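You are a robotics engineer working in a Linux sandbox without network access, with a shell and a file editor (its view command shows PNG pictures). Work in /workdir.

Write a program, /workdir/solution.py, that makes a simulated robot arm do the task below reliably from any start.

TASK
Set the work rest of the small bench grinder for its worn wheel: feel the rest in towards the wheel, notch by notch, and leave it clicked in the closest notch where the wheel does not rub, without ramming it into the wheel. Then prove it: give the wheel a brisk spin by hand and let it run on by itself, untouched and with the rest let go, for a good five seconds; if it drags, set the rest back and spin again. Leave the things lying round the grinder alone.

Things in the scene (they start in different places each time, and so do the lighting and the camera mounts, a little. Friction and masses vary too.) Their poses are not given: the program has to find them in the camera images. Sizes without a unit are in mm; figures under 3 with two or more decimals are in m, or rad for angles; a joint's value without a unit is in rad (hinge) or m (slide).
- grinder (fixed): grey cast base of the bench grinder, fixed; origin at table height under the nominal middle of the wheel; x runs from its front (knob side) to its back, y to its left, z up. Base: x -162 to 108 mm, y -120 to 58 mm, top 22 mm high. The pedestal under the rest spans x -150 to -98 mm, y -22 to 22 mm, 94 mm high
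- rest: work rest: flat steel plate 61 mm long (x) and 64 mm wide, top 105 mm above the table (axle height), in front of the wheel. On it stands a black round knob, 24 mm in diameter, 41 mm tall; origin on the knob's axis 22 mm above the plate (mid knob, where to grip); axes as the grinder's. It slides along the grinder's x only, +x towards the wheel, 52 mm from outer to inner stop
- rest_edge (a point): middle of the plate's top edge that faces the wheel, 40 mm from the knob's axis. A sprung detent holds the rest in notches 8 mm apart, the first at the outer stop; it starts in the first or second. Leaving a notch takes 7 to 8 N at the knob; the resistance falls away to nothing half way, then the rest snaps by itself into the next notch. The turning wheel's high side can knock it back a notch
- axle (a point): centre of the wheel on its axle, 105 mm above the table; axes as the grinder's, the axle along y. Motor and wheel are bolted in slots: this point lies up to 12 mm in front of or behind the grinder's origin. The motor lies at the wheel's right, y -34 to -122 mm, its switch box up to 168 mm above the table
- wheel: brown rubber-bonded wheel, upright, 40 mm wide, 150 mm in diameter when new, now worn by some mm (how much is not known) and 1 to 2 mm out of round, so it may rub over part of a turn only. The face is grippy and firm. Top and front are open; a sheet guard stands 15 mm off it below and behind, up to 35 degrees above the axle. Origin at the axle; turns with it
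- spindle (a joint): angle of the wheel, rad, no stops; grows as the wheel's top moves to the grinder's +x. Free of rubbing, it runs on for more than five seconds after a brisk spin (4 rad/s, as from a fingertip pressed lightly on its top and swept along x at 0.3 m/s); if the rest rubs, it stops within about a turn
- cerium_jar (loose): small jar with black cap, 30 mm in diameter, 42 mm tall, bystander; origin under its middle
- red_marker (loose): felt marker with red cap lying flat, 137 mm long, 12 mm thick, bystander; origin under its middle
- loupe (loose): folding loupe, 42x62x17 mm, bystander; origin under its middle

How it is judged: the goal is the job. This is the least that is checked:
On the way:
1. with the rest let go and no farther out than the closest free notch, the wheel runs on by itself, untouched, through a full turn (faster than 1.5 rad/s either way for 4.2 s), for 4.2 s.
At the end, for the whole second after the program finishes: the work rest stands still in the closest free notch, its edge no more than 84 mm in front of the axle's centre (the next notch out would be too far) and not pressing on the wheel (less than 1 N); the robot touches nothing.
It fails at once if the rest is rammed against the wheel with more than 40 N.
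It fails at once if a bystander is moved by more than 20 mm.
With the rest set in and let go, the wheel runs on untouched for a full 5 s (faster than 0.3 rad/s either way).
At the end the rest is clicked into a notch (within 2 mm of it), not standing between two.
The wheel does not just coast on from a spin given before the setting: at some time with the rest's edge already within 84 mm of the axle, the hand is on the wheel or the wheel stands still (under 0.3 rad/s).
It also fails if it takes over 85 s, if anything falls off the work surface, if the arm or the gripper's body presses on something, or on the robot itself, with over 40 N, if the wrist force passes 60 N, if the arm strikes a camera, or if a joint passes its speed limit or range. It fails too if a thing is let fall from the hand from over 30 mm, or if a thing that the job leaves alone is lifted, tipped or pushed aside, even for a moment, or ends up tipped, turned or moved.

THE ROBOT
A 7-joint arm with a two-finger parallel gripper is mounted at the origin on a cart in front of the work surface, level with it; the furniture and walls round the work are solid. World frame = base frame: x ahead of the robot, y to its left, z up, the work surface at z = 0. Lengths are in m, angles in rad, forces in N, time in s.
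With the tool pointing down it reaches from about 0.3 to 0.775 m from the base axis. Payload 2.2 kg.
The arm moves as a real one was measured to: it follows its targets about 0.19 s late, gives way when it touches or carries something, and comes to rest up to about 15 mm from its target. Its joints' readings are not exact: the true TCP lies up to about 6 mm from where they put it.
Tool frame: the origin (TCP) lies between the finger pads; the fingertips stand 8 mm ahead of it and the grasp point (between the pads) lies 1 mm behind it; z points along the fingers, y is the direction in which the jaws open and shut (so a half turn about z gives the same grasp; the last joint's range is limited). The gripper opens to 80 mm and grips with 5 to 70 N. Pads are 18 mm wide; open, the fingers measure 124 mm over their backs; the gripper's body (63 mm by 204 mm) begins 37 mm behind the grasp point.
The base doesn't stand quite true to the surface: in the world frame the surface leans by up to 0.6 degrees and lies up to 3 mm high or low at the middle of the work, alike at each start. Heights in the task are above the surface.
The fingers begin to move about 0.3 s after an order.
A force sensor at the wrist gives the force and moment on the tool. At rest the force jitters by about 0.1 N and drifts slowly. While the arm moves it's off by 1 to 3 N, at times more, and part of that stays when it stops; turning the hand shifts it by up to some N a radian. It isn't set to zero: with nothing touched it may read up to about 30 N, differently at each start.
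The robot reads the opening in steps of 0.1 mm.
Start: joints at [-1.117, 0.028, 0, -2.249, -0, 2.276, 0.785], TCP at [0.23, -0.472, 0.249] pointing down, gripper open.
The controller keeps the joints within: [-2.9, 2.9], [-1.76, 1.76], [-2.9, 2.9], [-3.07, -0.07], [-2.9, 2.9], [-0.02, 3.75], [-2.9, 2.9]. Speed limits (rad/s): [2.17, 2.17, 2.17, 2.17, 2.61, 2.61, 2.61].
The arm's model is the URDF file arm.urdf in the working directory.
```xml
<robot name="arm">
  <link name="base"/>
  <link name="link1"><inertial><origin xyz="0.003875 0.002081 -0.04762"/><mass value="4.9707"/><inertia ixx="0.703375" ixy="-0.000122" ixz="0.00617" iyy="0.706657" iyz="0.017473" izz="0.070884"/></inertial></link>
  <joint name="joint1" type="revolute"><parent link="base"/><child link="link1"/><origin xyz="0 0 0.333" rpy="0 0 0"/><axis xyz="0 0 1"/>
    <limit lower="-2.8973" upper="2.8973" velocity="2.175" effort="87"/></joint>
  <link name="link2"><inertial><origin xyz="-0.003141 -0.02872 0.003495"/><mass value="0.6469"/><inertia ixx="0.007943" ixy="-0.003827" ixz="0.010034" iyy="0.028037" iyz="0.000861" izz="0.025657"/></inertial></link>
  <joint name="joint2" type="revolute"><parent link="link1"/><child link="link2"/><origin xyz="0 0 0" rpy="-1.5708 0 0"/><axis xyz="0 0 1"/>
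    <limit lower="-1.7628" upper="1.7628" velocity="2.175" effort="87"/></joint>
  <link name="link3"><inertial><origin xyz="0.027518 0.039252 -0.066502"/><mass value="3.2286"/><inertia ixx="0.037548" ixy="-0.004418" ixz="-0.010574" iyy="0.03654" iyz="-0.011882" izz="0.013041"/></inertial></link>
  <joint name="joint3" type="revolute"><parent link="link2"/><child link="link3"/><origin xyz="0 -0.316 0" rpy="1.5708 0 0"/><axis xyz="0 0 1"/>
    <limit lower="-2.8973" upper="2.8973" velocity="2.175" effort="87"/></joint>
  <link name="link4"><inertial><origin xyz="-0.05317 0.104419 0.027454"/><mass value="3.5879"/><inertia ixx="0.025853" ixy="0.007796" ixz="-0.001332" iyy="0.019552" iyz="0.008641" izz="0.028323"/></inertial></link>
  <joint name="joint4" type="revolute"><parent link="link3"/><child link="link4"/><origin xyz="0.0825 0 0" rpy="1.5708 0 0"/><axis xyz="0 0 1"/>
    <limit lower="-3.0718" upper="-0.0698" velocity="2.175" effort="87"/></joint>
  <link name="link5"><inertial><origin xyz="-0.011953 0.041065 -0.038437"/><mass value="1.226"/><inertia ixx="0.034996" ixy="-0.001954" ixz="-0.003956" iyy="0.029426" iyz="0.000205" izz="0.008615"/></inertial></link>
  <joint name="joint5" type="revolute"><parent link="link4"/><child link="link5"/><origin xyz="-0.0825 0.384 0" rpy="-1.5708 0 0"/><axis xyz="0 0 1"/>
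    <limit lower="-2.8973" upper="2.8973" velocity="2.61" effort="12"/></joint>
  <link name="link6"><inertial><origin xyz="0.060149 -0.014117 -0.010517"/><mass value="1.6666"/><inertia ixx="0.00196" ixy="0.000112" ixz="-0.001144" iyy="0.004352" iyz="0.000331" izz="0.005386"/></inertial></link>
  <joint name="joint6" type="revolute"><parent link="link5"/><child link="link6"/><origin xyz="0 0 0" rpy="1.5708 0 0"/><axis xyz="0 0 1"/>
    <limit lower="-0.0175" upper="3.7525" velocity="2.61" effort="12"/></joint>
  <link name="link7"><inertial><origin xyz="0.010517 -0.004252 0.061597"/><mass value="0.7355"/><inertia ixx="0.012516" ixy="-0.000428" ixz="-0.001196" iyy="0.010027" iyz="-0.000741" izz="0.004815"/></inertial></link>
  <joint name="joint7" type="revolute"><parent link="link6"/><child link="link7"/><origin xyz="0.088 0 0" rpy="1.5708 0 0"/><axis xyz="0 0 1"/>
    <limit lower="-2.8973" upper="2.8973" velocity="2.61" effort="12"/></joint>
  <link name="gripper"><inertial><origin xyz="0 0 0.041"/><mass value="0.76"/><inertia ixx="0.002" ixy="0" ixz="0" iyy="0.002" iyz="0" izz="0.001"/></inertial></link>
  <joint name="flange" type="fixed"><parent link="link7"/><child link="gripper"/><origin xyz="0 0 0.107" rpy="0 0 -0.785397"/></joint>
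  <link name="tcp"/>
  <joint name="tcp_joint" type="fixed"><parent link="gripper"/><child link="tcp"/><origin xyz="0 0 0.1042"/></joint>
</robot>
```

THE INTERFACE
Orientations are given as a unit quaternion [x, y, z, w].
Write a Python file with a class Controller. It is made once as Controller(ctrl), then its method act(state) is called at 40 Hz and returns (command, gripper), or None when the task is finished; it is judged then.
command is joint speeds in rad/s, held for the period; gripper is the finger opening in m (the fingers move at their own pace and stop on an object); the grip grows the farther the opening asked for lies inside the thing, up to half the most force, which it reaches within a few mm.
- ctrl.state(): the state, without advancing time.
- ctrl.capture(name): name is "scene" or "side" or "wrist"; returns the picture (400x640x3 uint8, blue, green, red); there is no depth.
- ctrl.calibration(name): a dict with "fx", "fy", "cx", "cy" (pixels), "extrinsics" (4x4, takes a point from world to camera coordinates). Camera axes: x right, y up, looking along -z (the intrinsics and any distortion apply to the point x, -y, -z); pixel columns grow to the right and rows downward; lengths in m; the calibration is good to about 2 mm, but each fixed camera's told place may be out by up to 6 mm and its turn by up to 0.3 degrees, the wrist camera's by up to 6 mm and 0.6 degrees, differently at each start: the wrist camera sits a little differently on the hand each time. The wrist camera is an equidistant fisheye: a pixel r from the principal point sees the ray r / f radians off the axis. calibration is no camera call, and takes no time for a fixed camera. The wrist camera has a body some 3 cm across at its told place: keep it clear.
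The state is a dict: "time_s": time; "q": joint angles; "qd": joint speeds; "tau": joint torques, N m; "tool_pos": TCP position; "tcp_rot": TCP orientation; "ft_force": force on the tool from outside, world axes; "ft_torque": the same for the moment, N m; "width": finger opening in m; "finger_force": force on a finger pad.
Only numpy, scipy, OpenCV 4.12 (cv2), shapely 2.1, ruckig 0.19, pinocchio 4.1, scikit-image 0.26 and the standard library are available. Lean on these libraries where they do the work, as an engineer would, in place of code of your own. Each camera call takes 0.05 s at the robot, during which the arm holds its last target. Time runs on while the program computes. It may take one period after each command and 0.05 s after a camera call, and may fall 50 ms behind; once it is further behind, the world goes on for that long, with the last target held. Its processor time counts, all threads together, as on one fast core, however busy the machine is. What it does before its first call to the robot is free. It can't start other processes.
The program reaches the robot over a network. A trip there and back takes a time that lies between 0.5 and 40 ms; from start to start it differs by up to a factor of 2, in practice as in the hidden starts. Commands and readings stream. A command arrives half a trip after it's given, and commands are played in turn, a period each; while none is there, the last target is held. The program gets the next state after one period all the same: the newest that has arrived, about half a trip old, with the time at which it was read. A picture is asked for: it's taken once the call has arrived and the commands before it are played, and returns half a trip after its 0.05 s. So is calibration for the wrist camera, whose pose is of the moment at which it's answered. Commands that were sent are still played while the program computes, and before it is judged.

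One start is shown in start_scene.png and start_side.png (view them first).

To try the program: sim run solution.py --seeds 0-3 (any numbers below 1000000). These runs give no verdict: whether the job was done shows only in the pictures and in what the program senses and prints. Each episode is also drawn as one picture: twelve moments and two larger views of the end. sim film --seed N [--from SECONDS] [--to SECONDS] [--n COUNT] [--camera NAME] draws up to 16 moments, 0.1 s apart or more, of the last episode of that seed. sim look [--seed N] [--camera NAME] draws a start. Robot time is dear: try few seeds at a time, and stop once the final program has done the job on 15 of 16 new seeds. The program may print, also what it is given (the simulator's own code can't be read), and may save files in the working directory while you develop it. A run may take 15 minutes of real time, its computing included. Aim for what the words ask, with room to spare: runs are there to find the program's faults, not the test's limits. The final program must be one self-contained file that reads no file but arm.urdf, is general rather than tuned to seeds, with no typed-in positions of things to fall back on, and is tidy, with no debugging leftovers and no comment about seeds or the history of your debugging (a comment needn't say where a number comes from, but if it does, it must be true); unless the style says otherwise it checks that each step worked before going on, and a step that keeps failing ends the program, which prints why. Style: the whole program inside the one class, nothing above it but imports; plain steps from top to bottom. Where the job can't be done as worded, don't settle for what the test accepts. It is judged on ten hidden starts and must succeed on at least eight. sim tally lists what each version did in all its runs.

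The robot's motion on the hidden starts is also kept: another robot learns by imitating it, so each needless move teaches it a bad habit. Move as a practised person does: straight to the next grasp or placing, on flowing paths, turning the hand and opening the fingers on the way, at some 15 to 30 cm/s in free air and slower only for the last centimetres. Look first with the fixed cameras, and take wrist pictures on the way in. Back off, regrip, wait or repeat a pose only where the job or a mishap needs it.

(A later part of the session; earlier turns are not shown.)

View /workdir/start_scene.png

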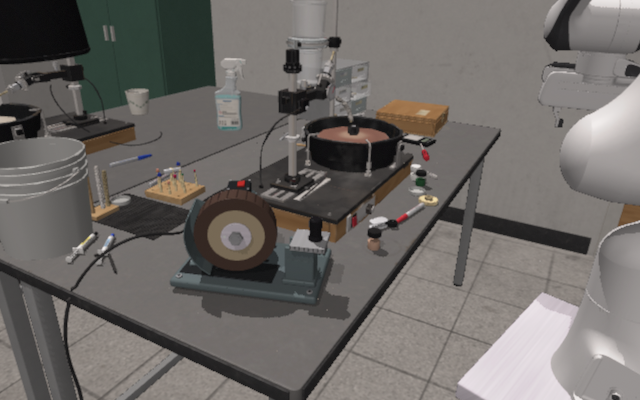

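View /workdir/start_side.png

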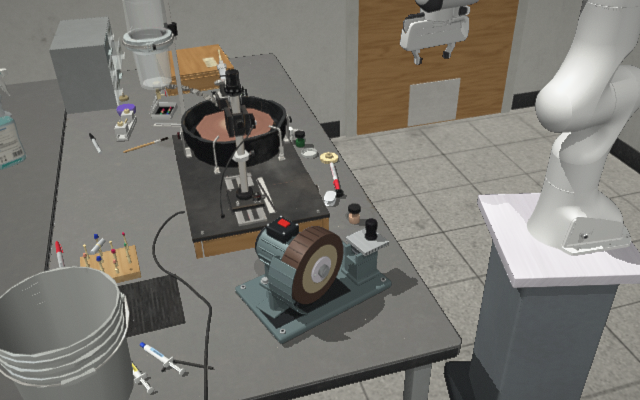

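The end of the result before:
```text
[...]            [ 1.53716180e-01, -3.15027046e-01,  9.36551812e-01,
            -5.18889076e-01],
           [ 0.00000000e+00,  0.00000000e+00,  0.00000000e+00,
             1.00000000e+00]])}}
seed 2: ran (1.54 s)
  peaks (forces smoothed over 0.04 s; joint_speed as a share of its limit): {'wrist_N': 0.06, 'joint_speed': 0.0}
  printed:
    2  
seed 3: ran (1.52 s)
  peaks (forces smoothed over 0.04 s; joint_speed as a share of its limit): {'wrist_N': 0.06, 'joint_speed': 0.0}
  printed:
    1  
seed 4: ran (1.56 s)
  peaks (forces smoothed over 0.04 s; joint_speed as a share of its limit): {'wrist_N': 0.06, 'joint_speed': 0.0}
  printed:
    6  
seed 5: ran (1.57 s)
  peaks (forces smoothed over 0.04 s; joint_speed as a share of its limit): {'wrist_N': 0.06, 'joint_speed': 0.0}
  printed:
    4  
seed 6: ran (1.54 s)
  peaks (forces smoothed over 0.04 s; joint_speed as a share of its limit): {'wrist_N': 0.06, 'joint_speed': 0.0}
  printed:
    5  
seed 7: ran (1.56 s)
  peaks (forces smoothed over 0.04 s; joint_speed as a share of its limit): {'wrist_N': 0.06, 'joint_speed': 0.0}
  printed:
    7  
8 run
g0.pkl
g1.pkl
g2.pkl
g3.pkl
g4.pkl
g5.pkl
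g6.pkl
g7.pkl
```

```bash
cd /workdir; cat > dev/v.py <<'E'
import pickle,numpy as np,cv2
from scipy.spatial.transform import Rotation as R
np.set_printoptions(precision=4,suppress=True)
rows=[]
for k in range(8):
    d=pickle.load(open(f'data/g{k}.pkl','rb'))
    for n in ('scene','side','wrist'):
        E=np.linalg.inv(d[n][1]['extrinsics'])
        if n=='wrist':
            T=np.eye(4);T[:3,:3]=R.from_quat(d['state']['tcp_rot']).as_matrix();T[:3,3]=d['state']['tool_pos']
            E=np.linalg.inv(T)@E
            if k==0: print(E)
        print(k,n,E[:3,3],d[n][1]['fx'],d[n][1]['cx'],d[n][1]['cy'])
    if k<4:
        rows.append(np.hstack([cv2.resize(d['scene'][0][160:320,150:400],None,fx=3,fy=3,interpolation=cv2.INTER_CUBIC),cv2.resize(d['side'][0][195:355,190:440],None,fx=3,fy=3,interpolation=cv2.INTER_CUBIC)]))
cv2.imwrite('dev/o.png',np.vstack(rows))
E
python dev/v.py
```

View /workdir/dev/o.png

```text
0 scene [-0.0504  0.697   0.5026] 480.0922800860885 322.0614355491905 200.00930481797118
0 side [0.5762 1.1172 0.8587] 605.099934655151 323.497266394955 197.40224871840118
[[ 0.0002  0.9382  0.3461  0.0742]
 [ 1.     -0.0002 -0.0001 -0.0239]
 [ 0.      0.3461 -0.9382 -0.0834]
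 [ 0.      0.      0.      1.    ]]
0 wrist [ 0.0742 -0.0239 -0.0834] 309.70691628693146 320.2688883741317 199.62764633567846
1 scene [-0.0616  0.6899  0.5128] 480.0922800860885 322.0614355491905 200.00930481797118
1 side [0.5582 1.1097 0.8506] 605.099934655151 323.497266394955 197.40224871840118
1 wrist [ 0.0742 -0.0239 -0.0834] 309.70691628693146 320.2688883741317 199.62764633567846
2 scene [-0.0712  0.6783  0.5085] 480.0922800860885 322.0614355491905 200.00930481797118
2 side [0.5813 1.1122 0.8538] 605.099934655151 323.497266394955 197.40224871840118
2 wrist [ 0.0742 -0.0238 -0.0834] 309.70691628693146 320.2688883741317 199.62764633567846
3 scene [-0.0666  0.6786  0.4999] 480.0922800860885 322.0614355491905 200.00930481797118
3 side [0.5586 1.1122 0.8356] 605.099934655151 323.497266394955 197.40224871840118
3 wrist [ 0.0742 -0.0238 -0.0834] 309.70691628693146 320.2688883741317 199.62764633567846
4 scene [-0.0597  0.7062  0.5012] 480.0922800860885 322.0614355491905 200.00930481797118
4 side [0.5871 1.107  0.8445] 605.099934655151 323.497266394955 197.40224871840118
4 wrist [ 0.0742 -0.0238 -0.0834] 309.70691628693146 320.2688883741317 199.62764633567846
5 scene [-0.0487  0.7064  0.5252] 480.0922800860885 322.0614355491905 200.00930481797118
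5 side [0.5615 1.1072 0.8598] 605.099934655151 323.497266394955 197.40224871840118
5 wrist [ 0.0742 -0.0239 -0.0833] 309.70691628693146 320.2688883741317 199.62764633567846
6 scene [-0.0551  0.7007  0.5242] 480.0922800860885 322.0614355491905 200.00930481797118
6 side [0.5653 1.1185 0.8593] 605.099934655151 323.497266394955 197.40224871840118
6 wrist [ 0.0742 -0.0239 -0.0834] 309.70691628693146 320.2688883741317 199.62764633567846
7 scene [-0.0805  0.6852  0.497 ] 480.0922800860885 322.0614355491905 200.00930481797118
7 side [0.5603 1.0932 0.8298] 605.099934655151 323.497266394955 197.40224871840118
7 wrist [ 0.0742 -0.0239 -0.0834] 309.70691628693146 320.2688883741317 199.62764633567846
```

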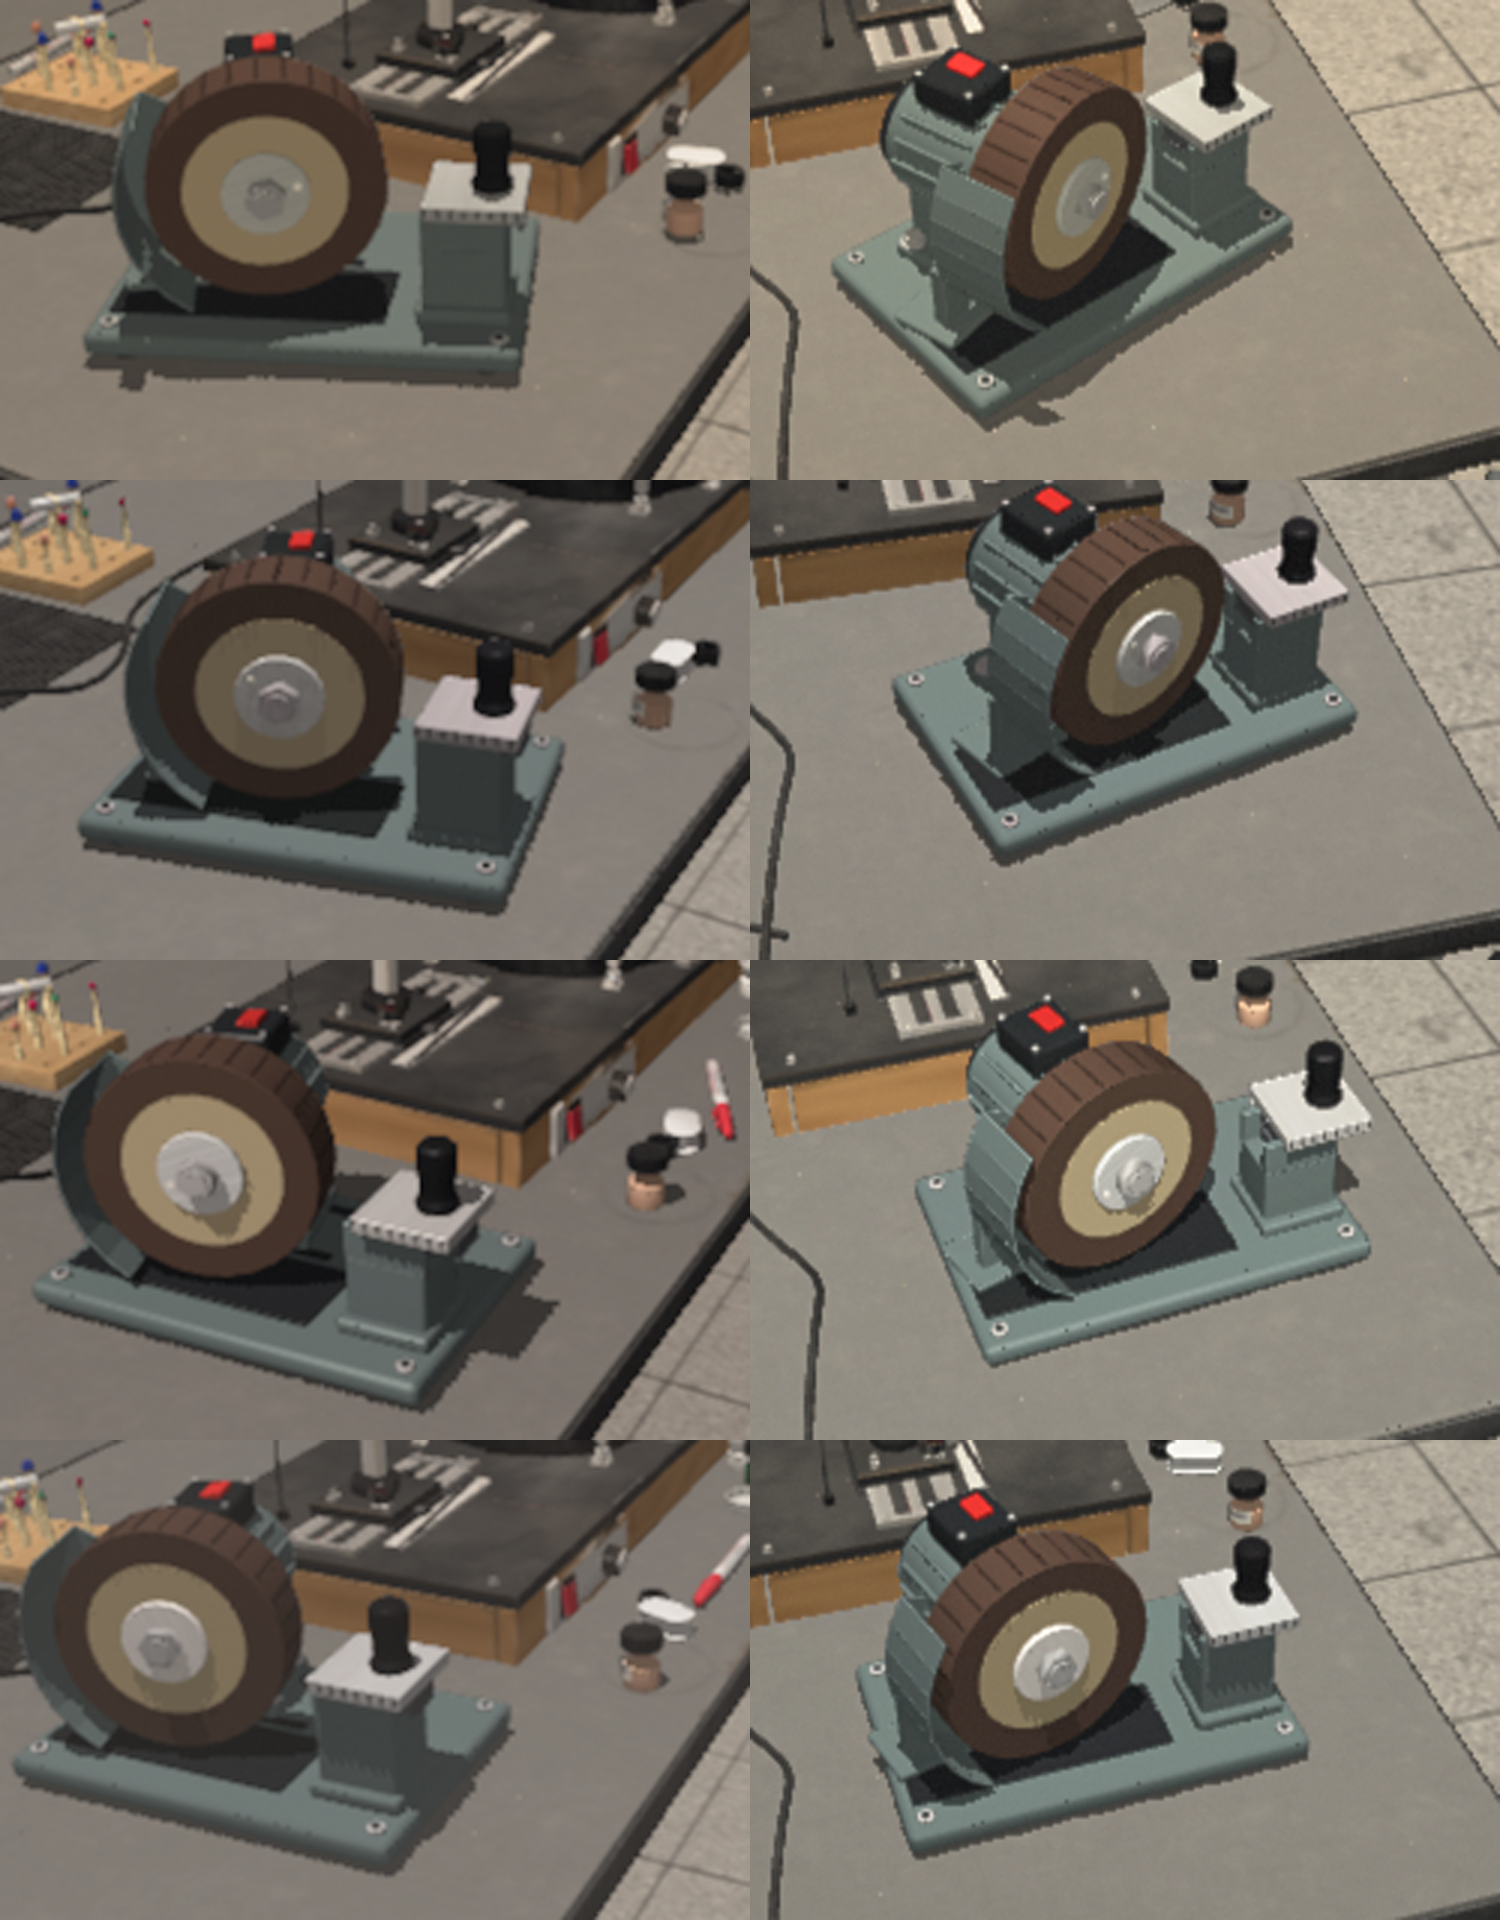

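```bash
cd /workdir; cat > dev/c.py <<'E'
import pickle,numpy as np,cv2
np.set_printoptions(precision=4,suppress=True,linewidth=160)
def load(k): return pickle.load(open(f'/workdir/data/g{k}.pkl','rb'))
def ray(c,u):
    E=np.linalg.inv(c['extrinsics']);d=E[:3,:3]@[(u[0]-c['cx'])/c['fx'],-(u[1]-c['cy'])/c['fy'],-1];return E[:3,3],d/np.linalg.norm(d)
def tri(d,a,b):
    A=0;B=0
    for n,u in(('scene',a),('side',b)):
        o,v=ray(d[n][1],u);M=np.eye(3)-np.outer(v,v);A=A+M;B=B+M@o
    return np.linalg.solve(A,B)
E
cat > dev/v2.py <<'E'
from c import *
d=load(3)
for n,a,b in [('mast top',(293,50),(233,72)),('pan ctr',(353,130),(234,122)),('tank bottom',(310,75),(153,80)),('mach corner',(326,222),(328,215)),('table corner',(300,372),(460,345)),('bucket rim',(30,155),(60,305)),('jar',(374,232),(354,208))]: print(n,tri(d,a,b))
S=lambda u:(150+(u[0]-1)/3,160+(u[1]-1440-1)/3);T=lambda u:(190+(u[0]-751)/3,195+(u[1]-1440-1)/3)
for n,a,b in [('red',(214,1489),(976,1506)),('knobtop',(389,1606),(1252,1546)),('nut',(156,1650),(1058,1672)),('s1',(39,1746),(926,1814)),('s2',(376,1827),(1285,1727))]: print(n,tri(d,S(a),T(b)))
rows=[]
for k in range(8):
    d=load(k);r=[]
    for n,(y,x) in(('scene',(160,150)),('side',(195,190))):
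        im=d[n][0][y:y+160,x:x+250];f=im.astype(np.float32)+8
        rg=np.log(f[...,2]/f[...,1]);gb=np.log(f[...,1]/f[...,0])
        r+= [im]+[cv2.applyColorMap(np.clip(128+v*300,0,255).astype(np.uint8),cv2.COLORMAP_TURBO) for v in(rg,gb)]
    rows.append(np.hstack(r))
cv2.imwrite('dev/o.png',np.vstack(rows))
cv2.imwrite('dev/o2.png',np.vstack([np.hstack([cv2.resize(load(k+j)['wrist'][0][265:385,190:570],None,fx=2,fy=2,interpolation=cv2.INTER_CUBIC) for j in(0,4)]) for k in range(4)]))
E
python dev/v2.py
```

View /workdir/dev/o.png

View /workdir/dev/o2.png

```text
mast top [ 0.7148 -0.1333  0.3503]
pan ctr [ 0.7631 -0.4255  0.0867]
tank bottom [ 0.9741 -0.4695  0.2097]
mach corner [ 0.5181 -0.0124  0.0377]
table corner [ 0.2898  0.3296 -0.0017]
bucket rim [0.9565 0.3832 0.1852]
jar [ 0.4519 -0.095  -0.0006]
red [0.6461 0.1508 0.1588]
knobtop [0.4686 0.1716 0.1364]
nut [0.5946 0.2449 0.0976]
s1 [0.68   0.284  0.0173]
s2 [0.4475 0.2134 0.0176]
```

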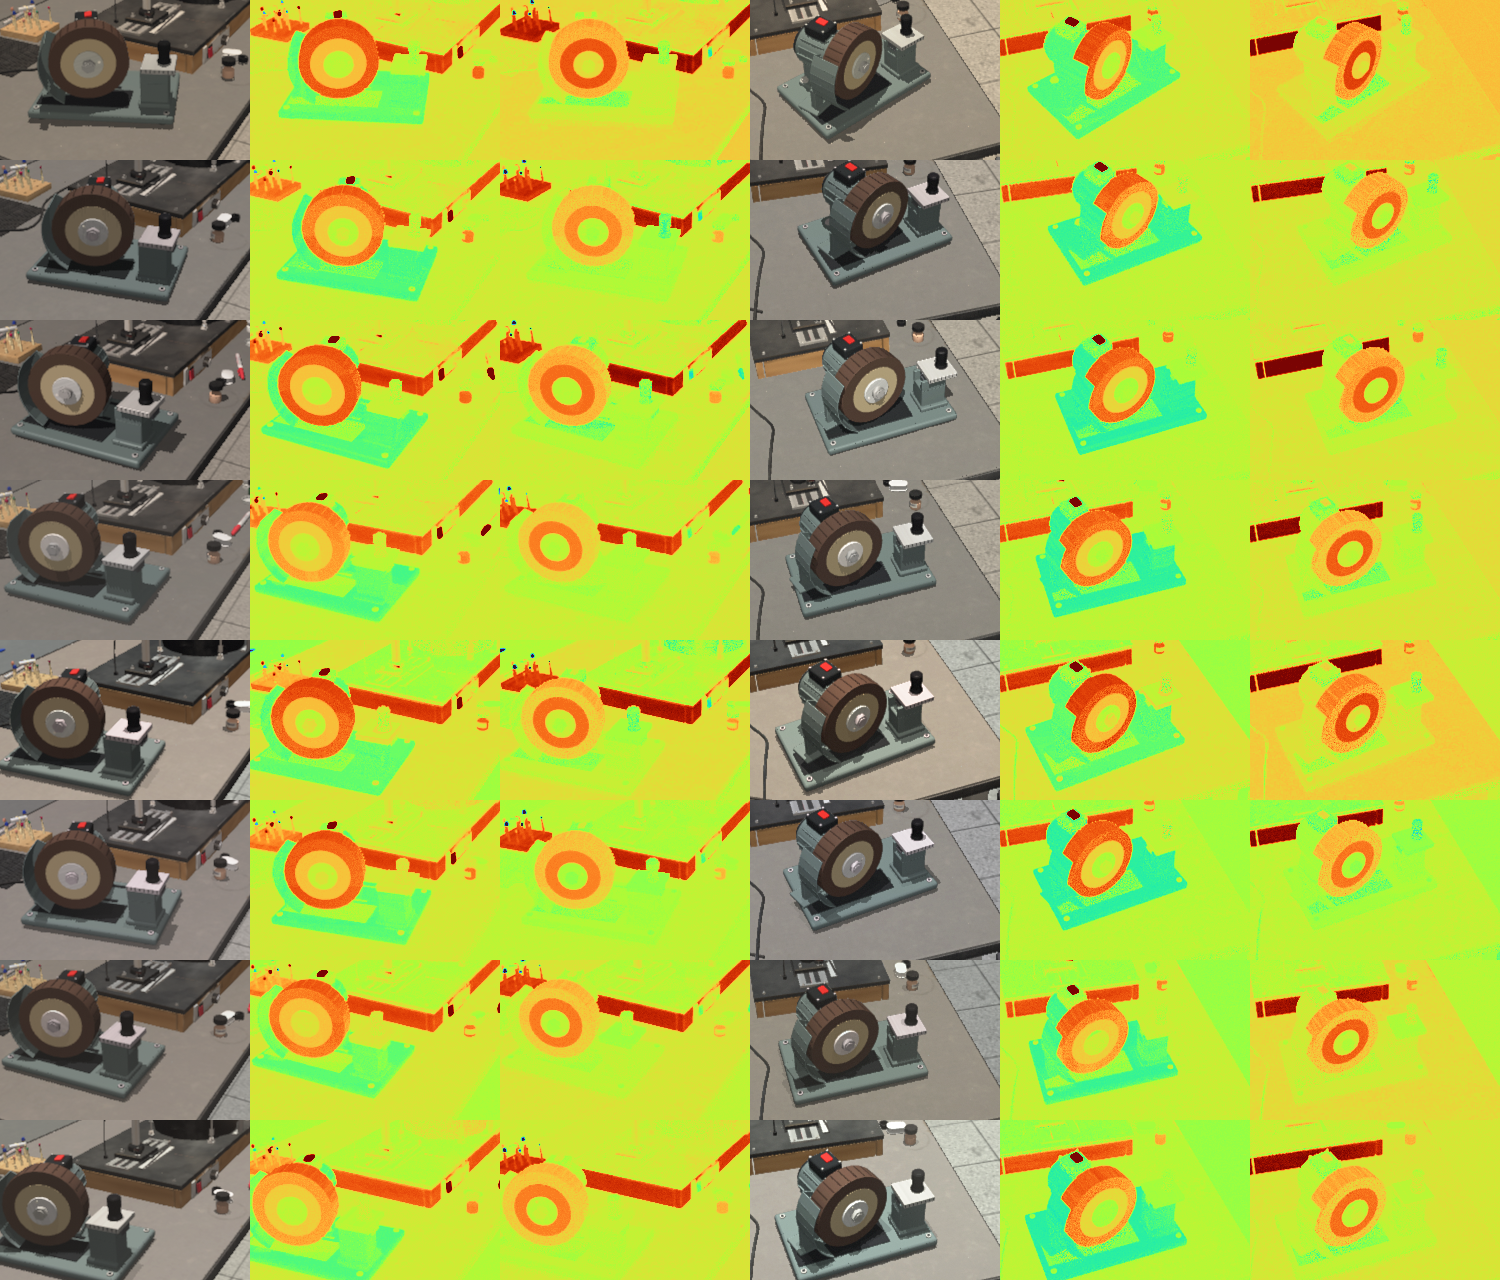

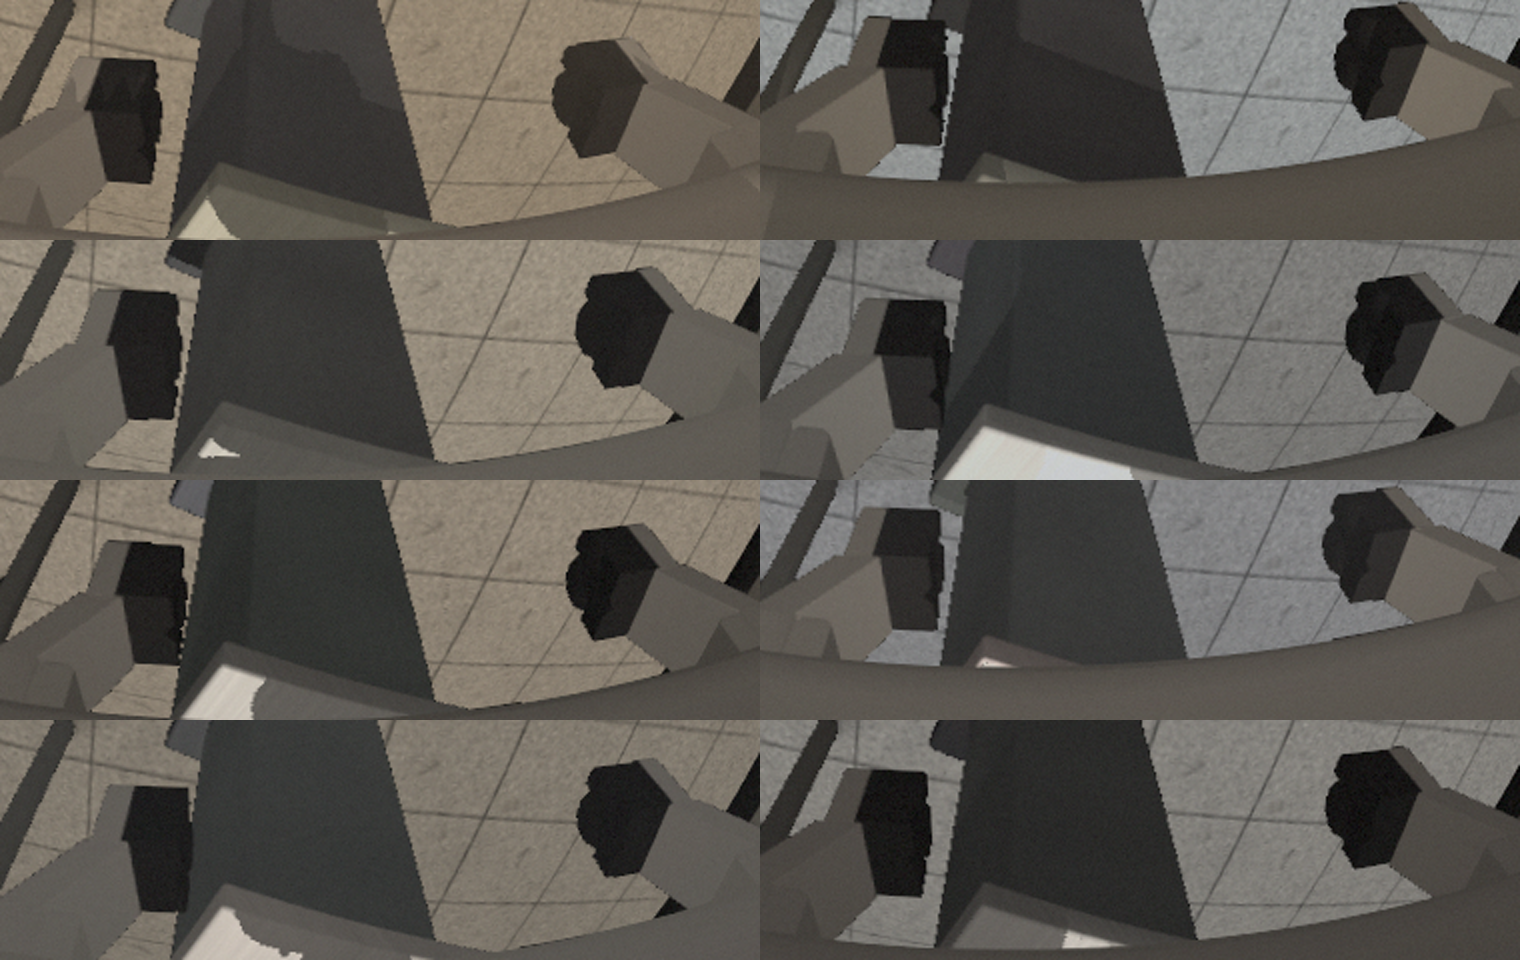

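```bash
cd /workdir; cat > dev/p.py <<'E'
from c import *
import time
from scipy.optimize import least_squares
from scipy.ndimage import map_coordinates
def view(im,c,fish=False):
    f=np.log(cv2.GaussianBlur(im.astype(np.float32),(0,0),0.7)+8)
    return dict(c,fish=fish,light=f[...,1],red=f[...,2]-f[...,1],yellow=f[...,1]-f[...,0],eye=np.linalg.inv(c['extrinsics'])[:3,3],im=im)
def project(v,P):
    p=(P@v['extrinsics'][:3,:3].T+v['extrinsics'][:3,3])*[1,-1,-1]
    r=np.hypot(p[...,0],p[...,1])+1e-9
    s=np.arctan2(r,p[...,2])/r if v['fish'] else 1/p[...,2]
    return p[...,:2]*s[...,None]*[v['fx'],v['fy']]+[v['cx'],v['cy']]
def samp(ch,u): return map_coordinates(ch,[u[...,1],u[...,0]],order=1,mode='nearest')
def rz(a): return np.array([[np.cos(a),-np.sin(a),0],[np.sin(a),np.cos(a),0],[0,0,1]])
def ring(r,y,n=24):
    a=np.linspace(0,2*np.pi,n,endpoint=False);return np.c_[r*np.cos(a),np.full(n,y),r*np.sin(a)]
def coarse(vs):
    best=(-9,)
    rings=np.stack([ring(r,.02,16) for r in(.016,.036,.059)])
    yaws=np.radians(np.arange(-180,180,3))
    Rs=np.stack([rz(a) for a in yaws])
    for v in vs:
        n,_,st,cs=cv2.connectedComponentsWithStats((v['red']>.9).astype(np.uint8))
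        for s,u in zip(st[1:],cs[1:]):
            if s[4]<8: continue
            o,d=ray(v,u);sw=o+d*(.168-o[2])/d[2]
            ax=sw-Rs@[0,-.078,.063]
            P=np.einsum('aij,rnj->arni',Rs,rings)+ax[:,None,None]
            sc=0
            for w in vs:
                U=project(w,P);Y=samp(w['yellow'],U);Rd=samp(w['red'],U)
                sc=sc+sum(np.clip(x,-.15,.15).mean(1) for x in(Y[:,1]-Y[:,0],Y[:,1]-Y[:,2],Rd[:,2]-Rd[:,1]))
            i=sc.argmax()
            if sc[i]>best[0]: best=(sc[i],ax[i],yaws[i])
    return best
if __name__=='__main__':
  rows=[]
  for k in range(8):
    d=load(k);vs=[view(*d[n]) for n in('scene','side')]
    t=time.time();sc,ax,yaw=coarse(vs);print(k,sc,ax,np.degrees(yaw),time.time()-t)
    r=[]
    for v in vs:
        X,Z=np.meshgrid(np.arange(.1,-.17,-.0007),np.arange(.08,-.11,-.0007))
        U=project(v,np.stack([X,X*0+.02,Z],-1)@rz(yaw).T+ax).astype(np.float32)
        r.append(cv2.remap(v['im'],U,None,cv2.INTER_CUBIC))
    rows.append(np.hstack(r))
  cv2.imwrite('dev/o.png',np.hstack([np.vstack(rows[:4]),np.vstack(rows[4:])]))
E
python dev/p.py
```

View /workdir/dev/o.png

```text
0 0.7144228 [0.5955 0.2241 0.105 ] 48.00000000000001 0.0378727912902832
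1 0.62980556 [0.5571 0.2117 0.105 ] 39.0 0.03626227378845215
2 0.5238261 [0.5789 0.2377 0.105 ] 36.0 0.03629660606384277
3 0.6017926 [0.6011 0.229  0.105 ] 24.000000000000004 0.030613422393798828
4 0.74615693 [0.606  0.2747 0.105 ] 33.0 0.03615212440490723
5 0.7525314 [0.6068 0.2339 0.105 ] 39.0 0.035369157791137695
6 0.6062666 [0.6218 0.2504 0.105 ] 29.999999999999996 0.034980058670043945
7 0.59397787 [0.5948 0.2848 0.105 ] 36.0 0.02914571762084961
```

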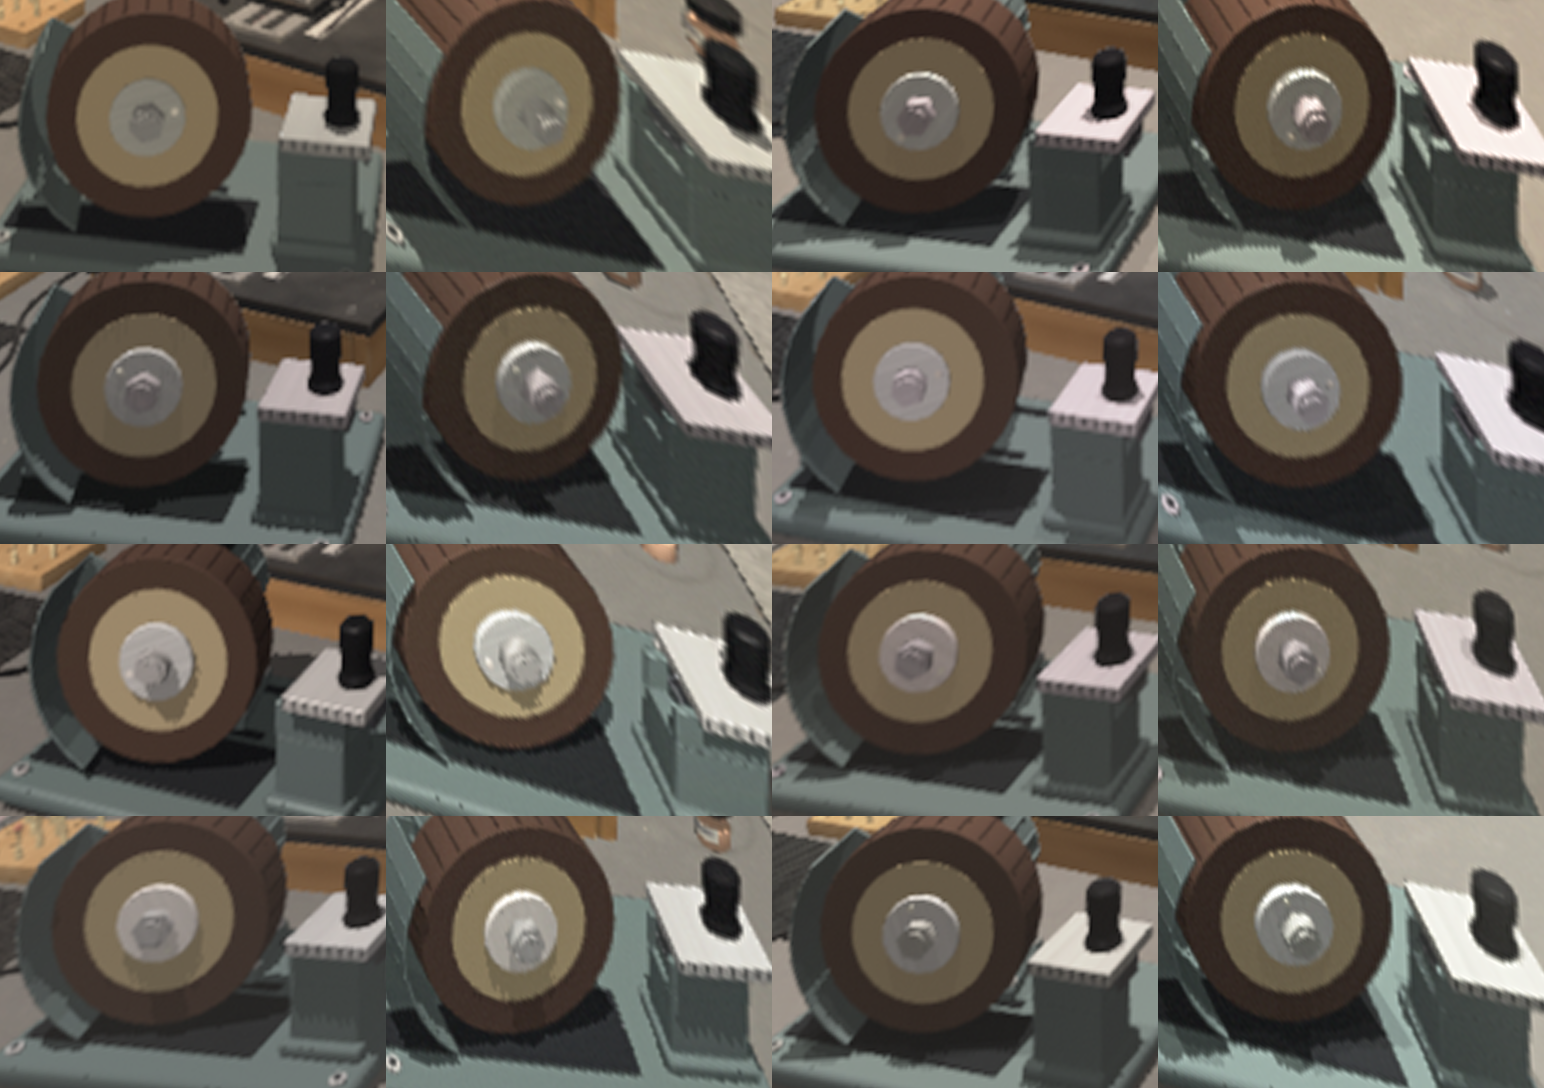

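```bash
cd /workdir; cat > dev/p2.py <<'E'
from p import *
# m: axle xyz, yaw, radius, knob distance, label radius, ecc x, ecc z, shift(2 per view)
def edges(m,v,parts):
    Rm=rz(m[3]);eye=(v['eye']-m[:3])@Rm;out=[]
    if 'label' in parts:
        out.append((ring(m[6],.0205,40),ring(1,0,40),'light',-1))
    if 'rim' in parts:
        n=ring(1,0,48);P=n*m[4]+[m[7],0,m[8]];P[:,1]=np.where(np.sum((eye-P)*n,1)>0,-.02,.02)
        out.append((P,n,'red',-1))
    if 'knob' in parts:
        c=np.array([-m[5],0,0]);t=np.cross(eye-c,[0,0,1]);t/=np.linalg.norm(t)
        for s in(-1,1):
            z=np.linspace(.024,.034,6)[:,None]*[0,0,1]
            out.append((c+z+s*.012*t,np.tile(s*t,(6,1)),'light',1))
    if 'plate' in parts:
        c=np.array([-m[5],0,0]);w=np.linspace(0,1,10)[:,None]
        for a,b,n in(((.04,-.027),(.04,.027),(1,0)),((-.021,-.027),(-.021,.027),(-1,0)),((-.016,.032),(.035,.032),(0,1)),((-.016,-.032),(.035,-.032),(0,-1))):
            P=c+np.c_[np.array(a)*(1-w)+np.array(b)*w,np.zeros(10)]
            if np.dot(n,(eye-c)[:2])>0: continue
            out.append((P,np.tile([*n,0],(10,1)),'light',-1))
    return [(P@Rm.T+m[:3],N@Rm.T,ch,s) for P,N,ch,s in out]
def fit(m,vs,parts,reach,draw=None):
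    m0=m.copy();obs=[]
    for i,v in enumerate(vs):
        o=[]
        for P,N,ch,s in edges(m,v,parts):
            u=project(v,P);t=project(v,P+1e-4*np.cross(N,np.cross(N,v['eye']-P)) *0+1e-4*N)-u
            tan=np.gradient(u,axis=0);n=tan[:,::-1]*[1,-1];n/=np.linalg.norm(n,axis=1)[:,None];n*=np.sign(np.sum(n*t,1))[:,None]
            u=u+m[9+2*i:11+2*i]
            d=np.arange(-reach,reach+.01,.25);L=u[:,None]+d[:,None]*n[:,None]
            im=np.exp(v[ch]) if ch=='light' else v[ch]
            g=s*(samp(im,L+n[:,None]*.75)-samp(im,L-n[:,None]*.75))
            j=g.argmax(1);gm=g.max(1)
            o.append((u+d[j][:,None]*n,n,(gm>(6 if ch=='light' else .06))&(j>0)&(j<len(d)-1)))
        obs.append([np.concatenate(x) for x in zip(*o)])
    def res(m):
        r=[]
        for i,(v,(u,n,ok)) in enumerate(zip(vs,obs)):
            P=np.concatenate([e[0] for e in edges(m,v,parts)])
            r.append((np.sum((project(v,P)+m[9+2*i:11+2*i]-u)*n,1)/.4)[ok])
        return np.concatenate(r+[m[9:]/3,[(m[2]-.105)/.003],(m[4:7]-m0[4:7])/.01,m[7:9]/.002])
    s=least_squares(res,m,loss='soft_l1' if reach>3 else 'cauchy',x_scale=np.r_[[.001]*3,.01,[.001]*5,[1]*4],max_nfev=12)
    if draw is not None: draw[:]=obs
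    return s.x
def findknob(m,vs):
    K,A=np.meshgrid(np.arange(.10,.185,.002),m[3]+np.radians(np.arange(-10,10.1,1)))
    C=m[:3]-K[...,None]*np.stack([np.cos(A),np.sin(A),0*A],-1)
    dark=np.array([[0,0,z] for z in(.005,.015,.025,.035)])+[[[0,0,0]],[[.005,0,0]],[[-.005,0,0]]]
    dark=dark.reshape(-1,3)@rz(m[3]).T
    br=np.array([[.03,.02,0],[.03,0,0],[.015,.023,0],[0,.023,0],[-.013,.023,0]])@rz(m[3]).T
    sc=0
    for i,v in enumerate(vs):
        f=lambda P:samp(v['light'],project(v,C[...,None,:]+P)+m[9+2*i:11+2*i]).mean(-1)
        sc=sc+f(br)-f(dark)
    j=np.unravel_index(sc.argmax(),sc.shape);m[5]=K[j];m[3]=A[j];return sc.max()
def locate(d,ob=None):
    vs=[view(*d[n]) for n in('scene','side')]
    sc,ax,yaw=coarse(vs)
    m=np.r_[ax,yaw,.072,.14,.05,0,0,0,0,0,0]
    for r in(8,4): m=fit(m,vs,['label'],r)
    y=m[3];s=findknob(m,vs)
    for r in(4,2.5,2): m=fit(m,vs,['label','rim','knob','plate'],r,ob)
    return m,vs
if __name__=='__main__':
  rows=[]
  for k in range(8):
    d=load(k);t=time.time();ob=[];m,vs=locate(d,ob)
    print(k,m[:3],np.degrees(m[3]).round(1),m[4:9]*1000,m[9:].round(1),round(time.time()-t,2))
    r=[]
    for i,v in enumerate(vs):
        c=(project(v,m[:3])+[-50,-60]).astype(int);im=cv2.resize(v['im'][c[1]:c[1]+120,c[0]:c[0]+160],None,fx=3,fy=3,interpolation=cv2.INTER_CUBIC)
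        for e in edges(m,v,['label','rim','knob','plate']):
            for u in project(v,e[0])+m[9+2*i:11+2*i]: cv2.circle(im,tuple(np.round((u-c)*3+1).astype(int)),1,(0,255,0),-1)
        r.append(im)
    rows.append(np.hstack(r))
  cv2.imwrite('dev/o.png',np.hstack([np.vstack(rows[:4]),np.vstack(rows[4:])]))
E
python dev/p2.py
```

View /workdir/dev/o.png

```text
0 [0.5982 0.2093 0.1027] 39.7 [ 72.2551 139.2464  49.1761   0.8035   1.6682] [-3.7  3.3  2.7  2.3] 0.57
1 [0.5761 0.1134 0.1045] 35.5 [ 78.9763 138.2356  54.08     2.3693   2.3195] [-33.9  19.8  12.7  29.2] 0.44
2 [0.5845 0.1883 0.1028] 21.4 [ 74.8786 152.8165  50.1191   2.3152   0.5634] [-15.1  11.5   0.7  15.6] 0.41
3 [0.6094 0.1886 0.0788] 20.0 [ 75.6066 148.846   51.1009   0.8451  -0.6428] [-13.3  -4.3   2.    4.8] 0.58
4 [0.6065 0.2303 0.0885] 26.3 [ 74.8899 138.0322  51.3481   2.944   -1.0233] [-19.8  -0.1   3.6   7.3] 0.37
5 [0.6076 0.1919 0.1033] 27.7 [ 74.4195 153.1279  51.0322   1.0657   1.1847] [-18.7   6.5   2.4  14.1] 0.43
6 [0.626  0.1995 0.0837] 21.6 [ 75.9406 144.5786  51.3419   0.3542  -0.1237] [-21.5  -0.9  -0.3   8.7] 0.49
7 [0.5985 0.2466 0.1042] 23.7 [ 74.4231 137.0284  50.8363   2.1386   2.5359] [-15.1   9.7   0.3  12.6] 0.41
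```

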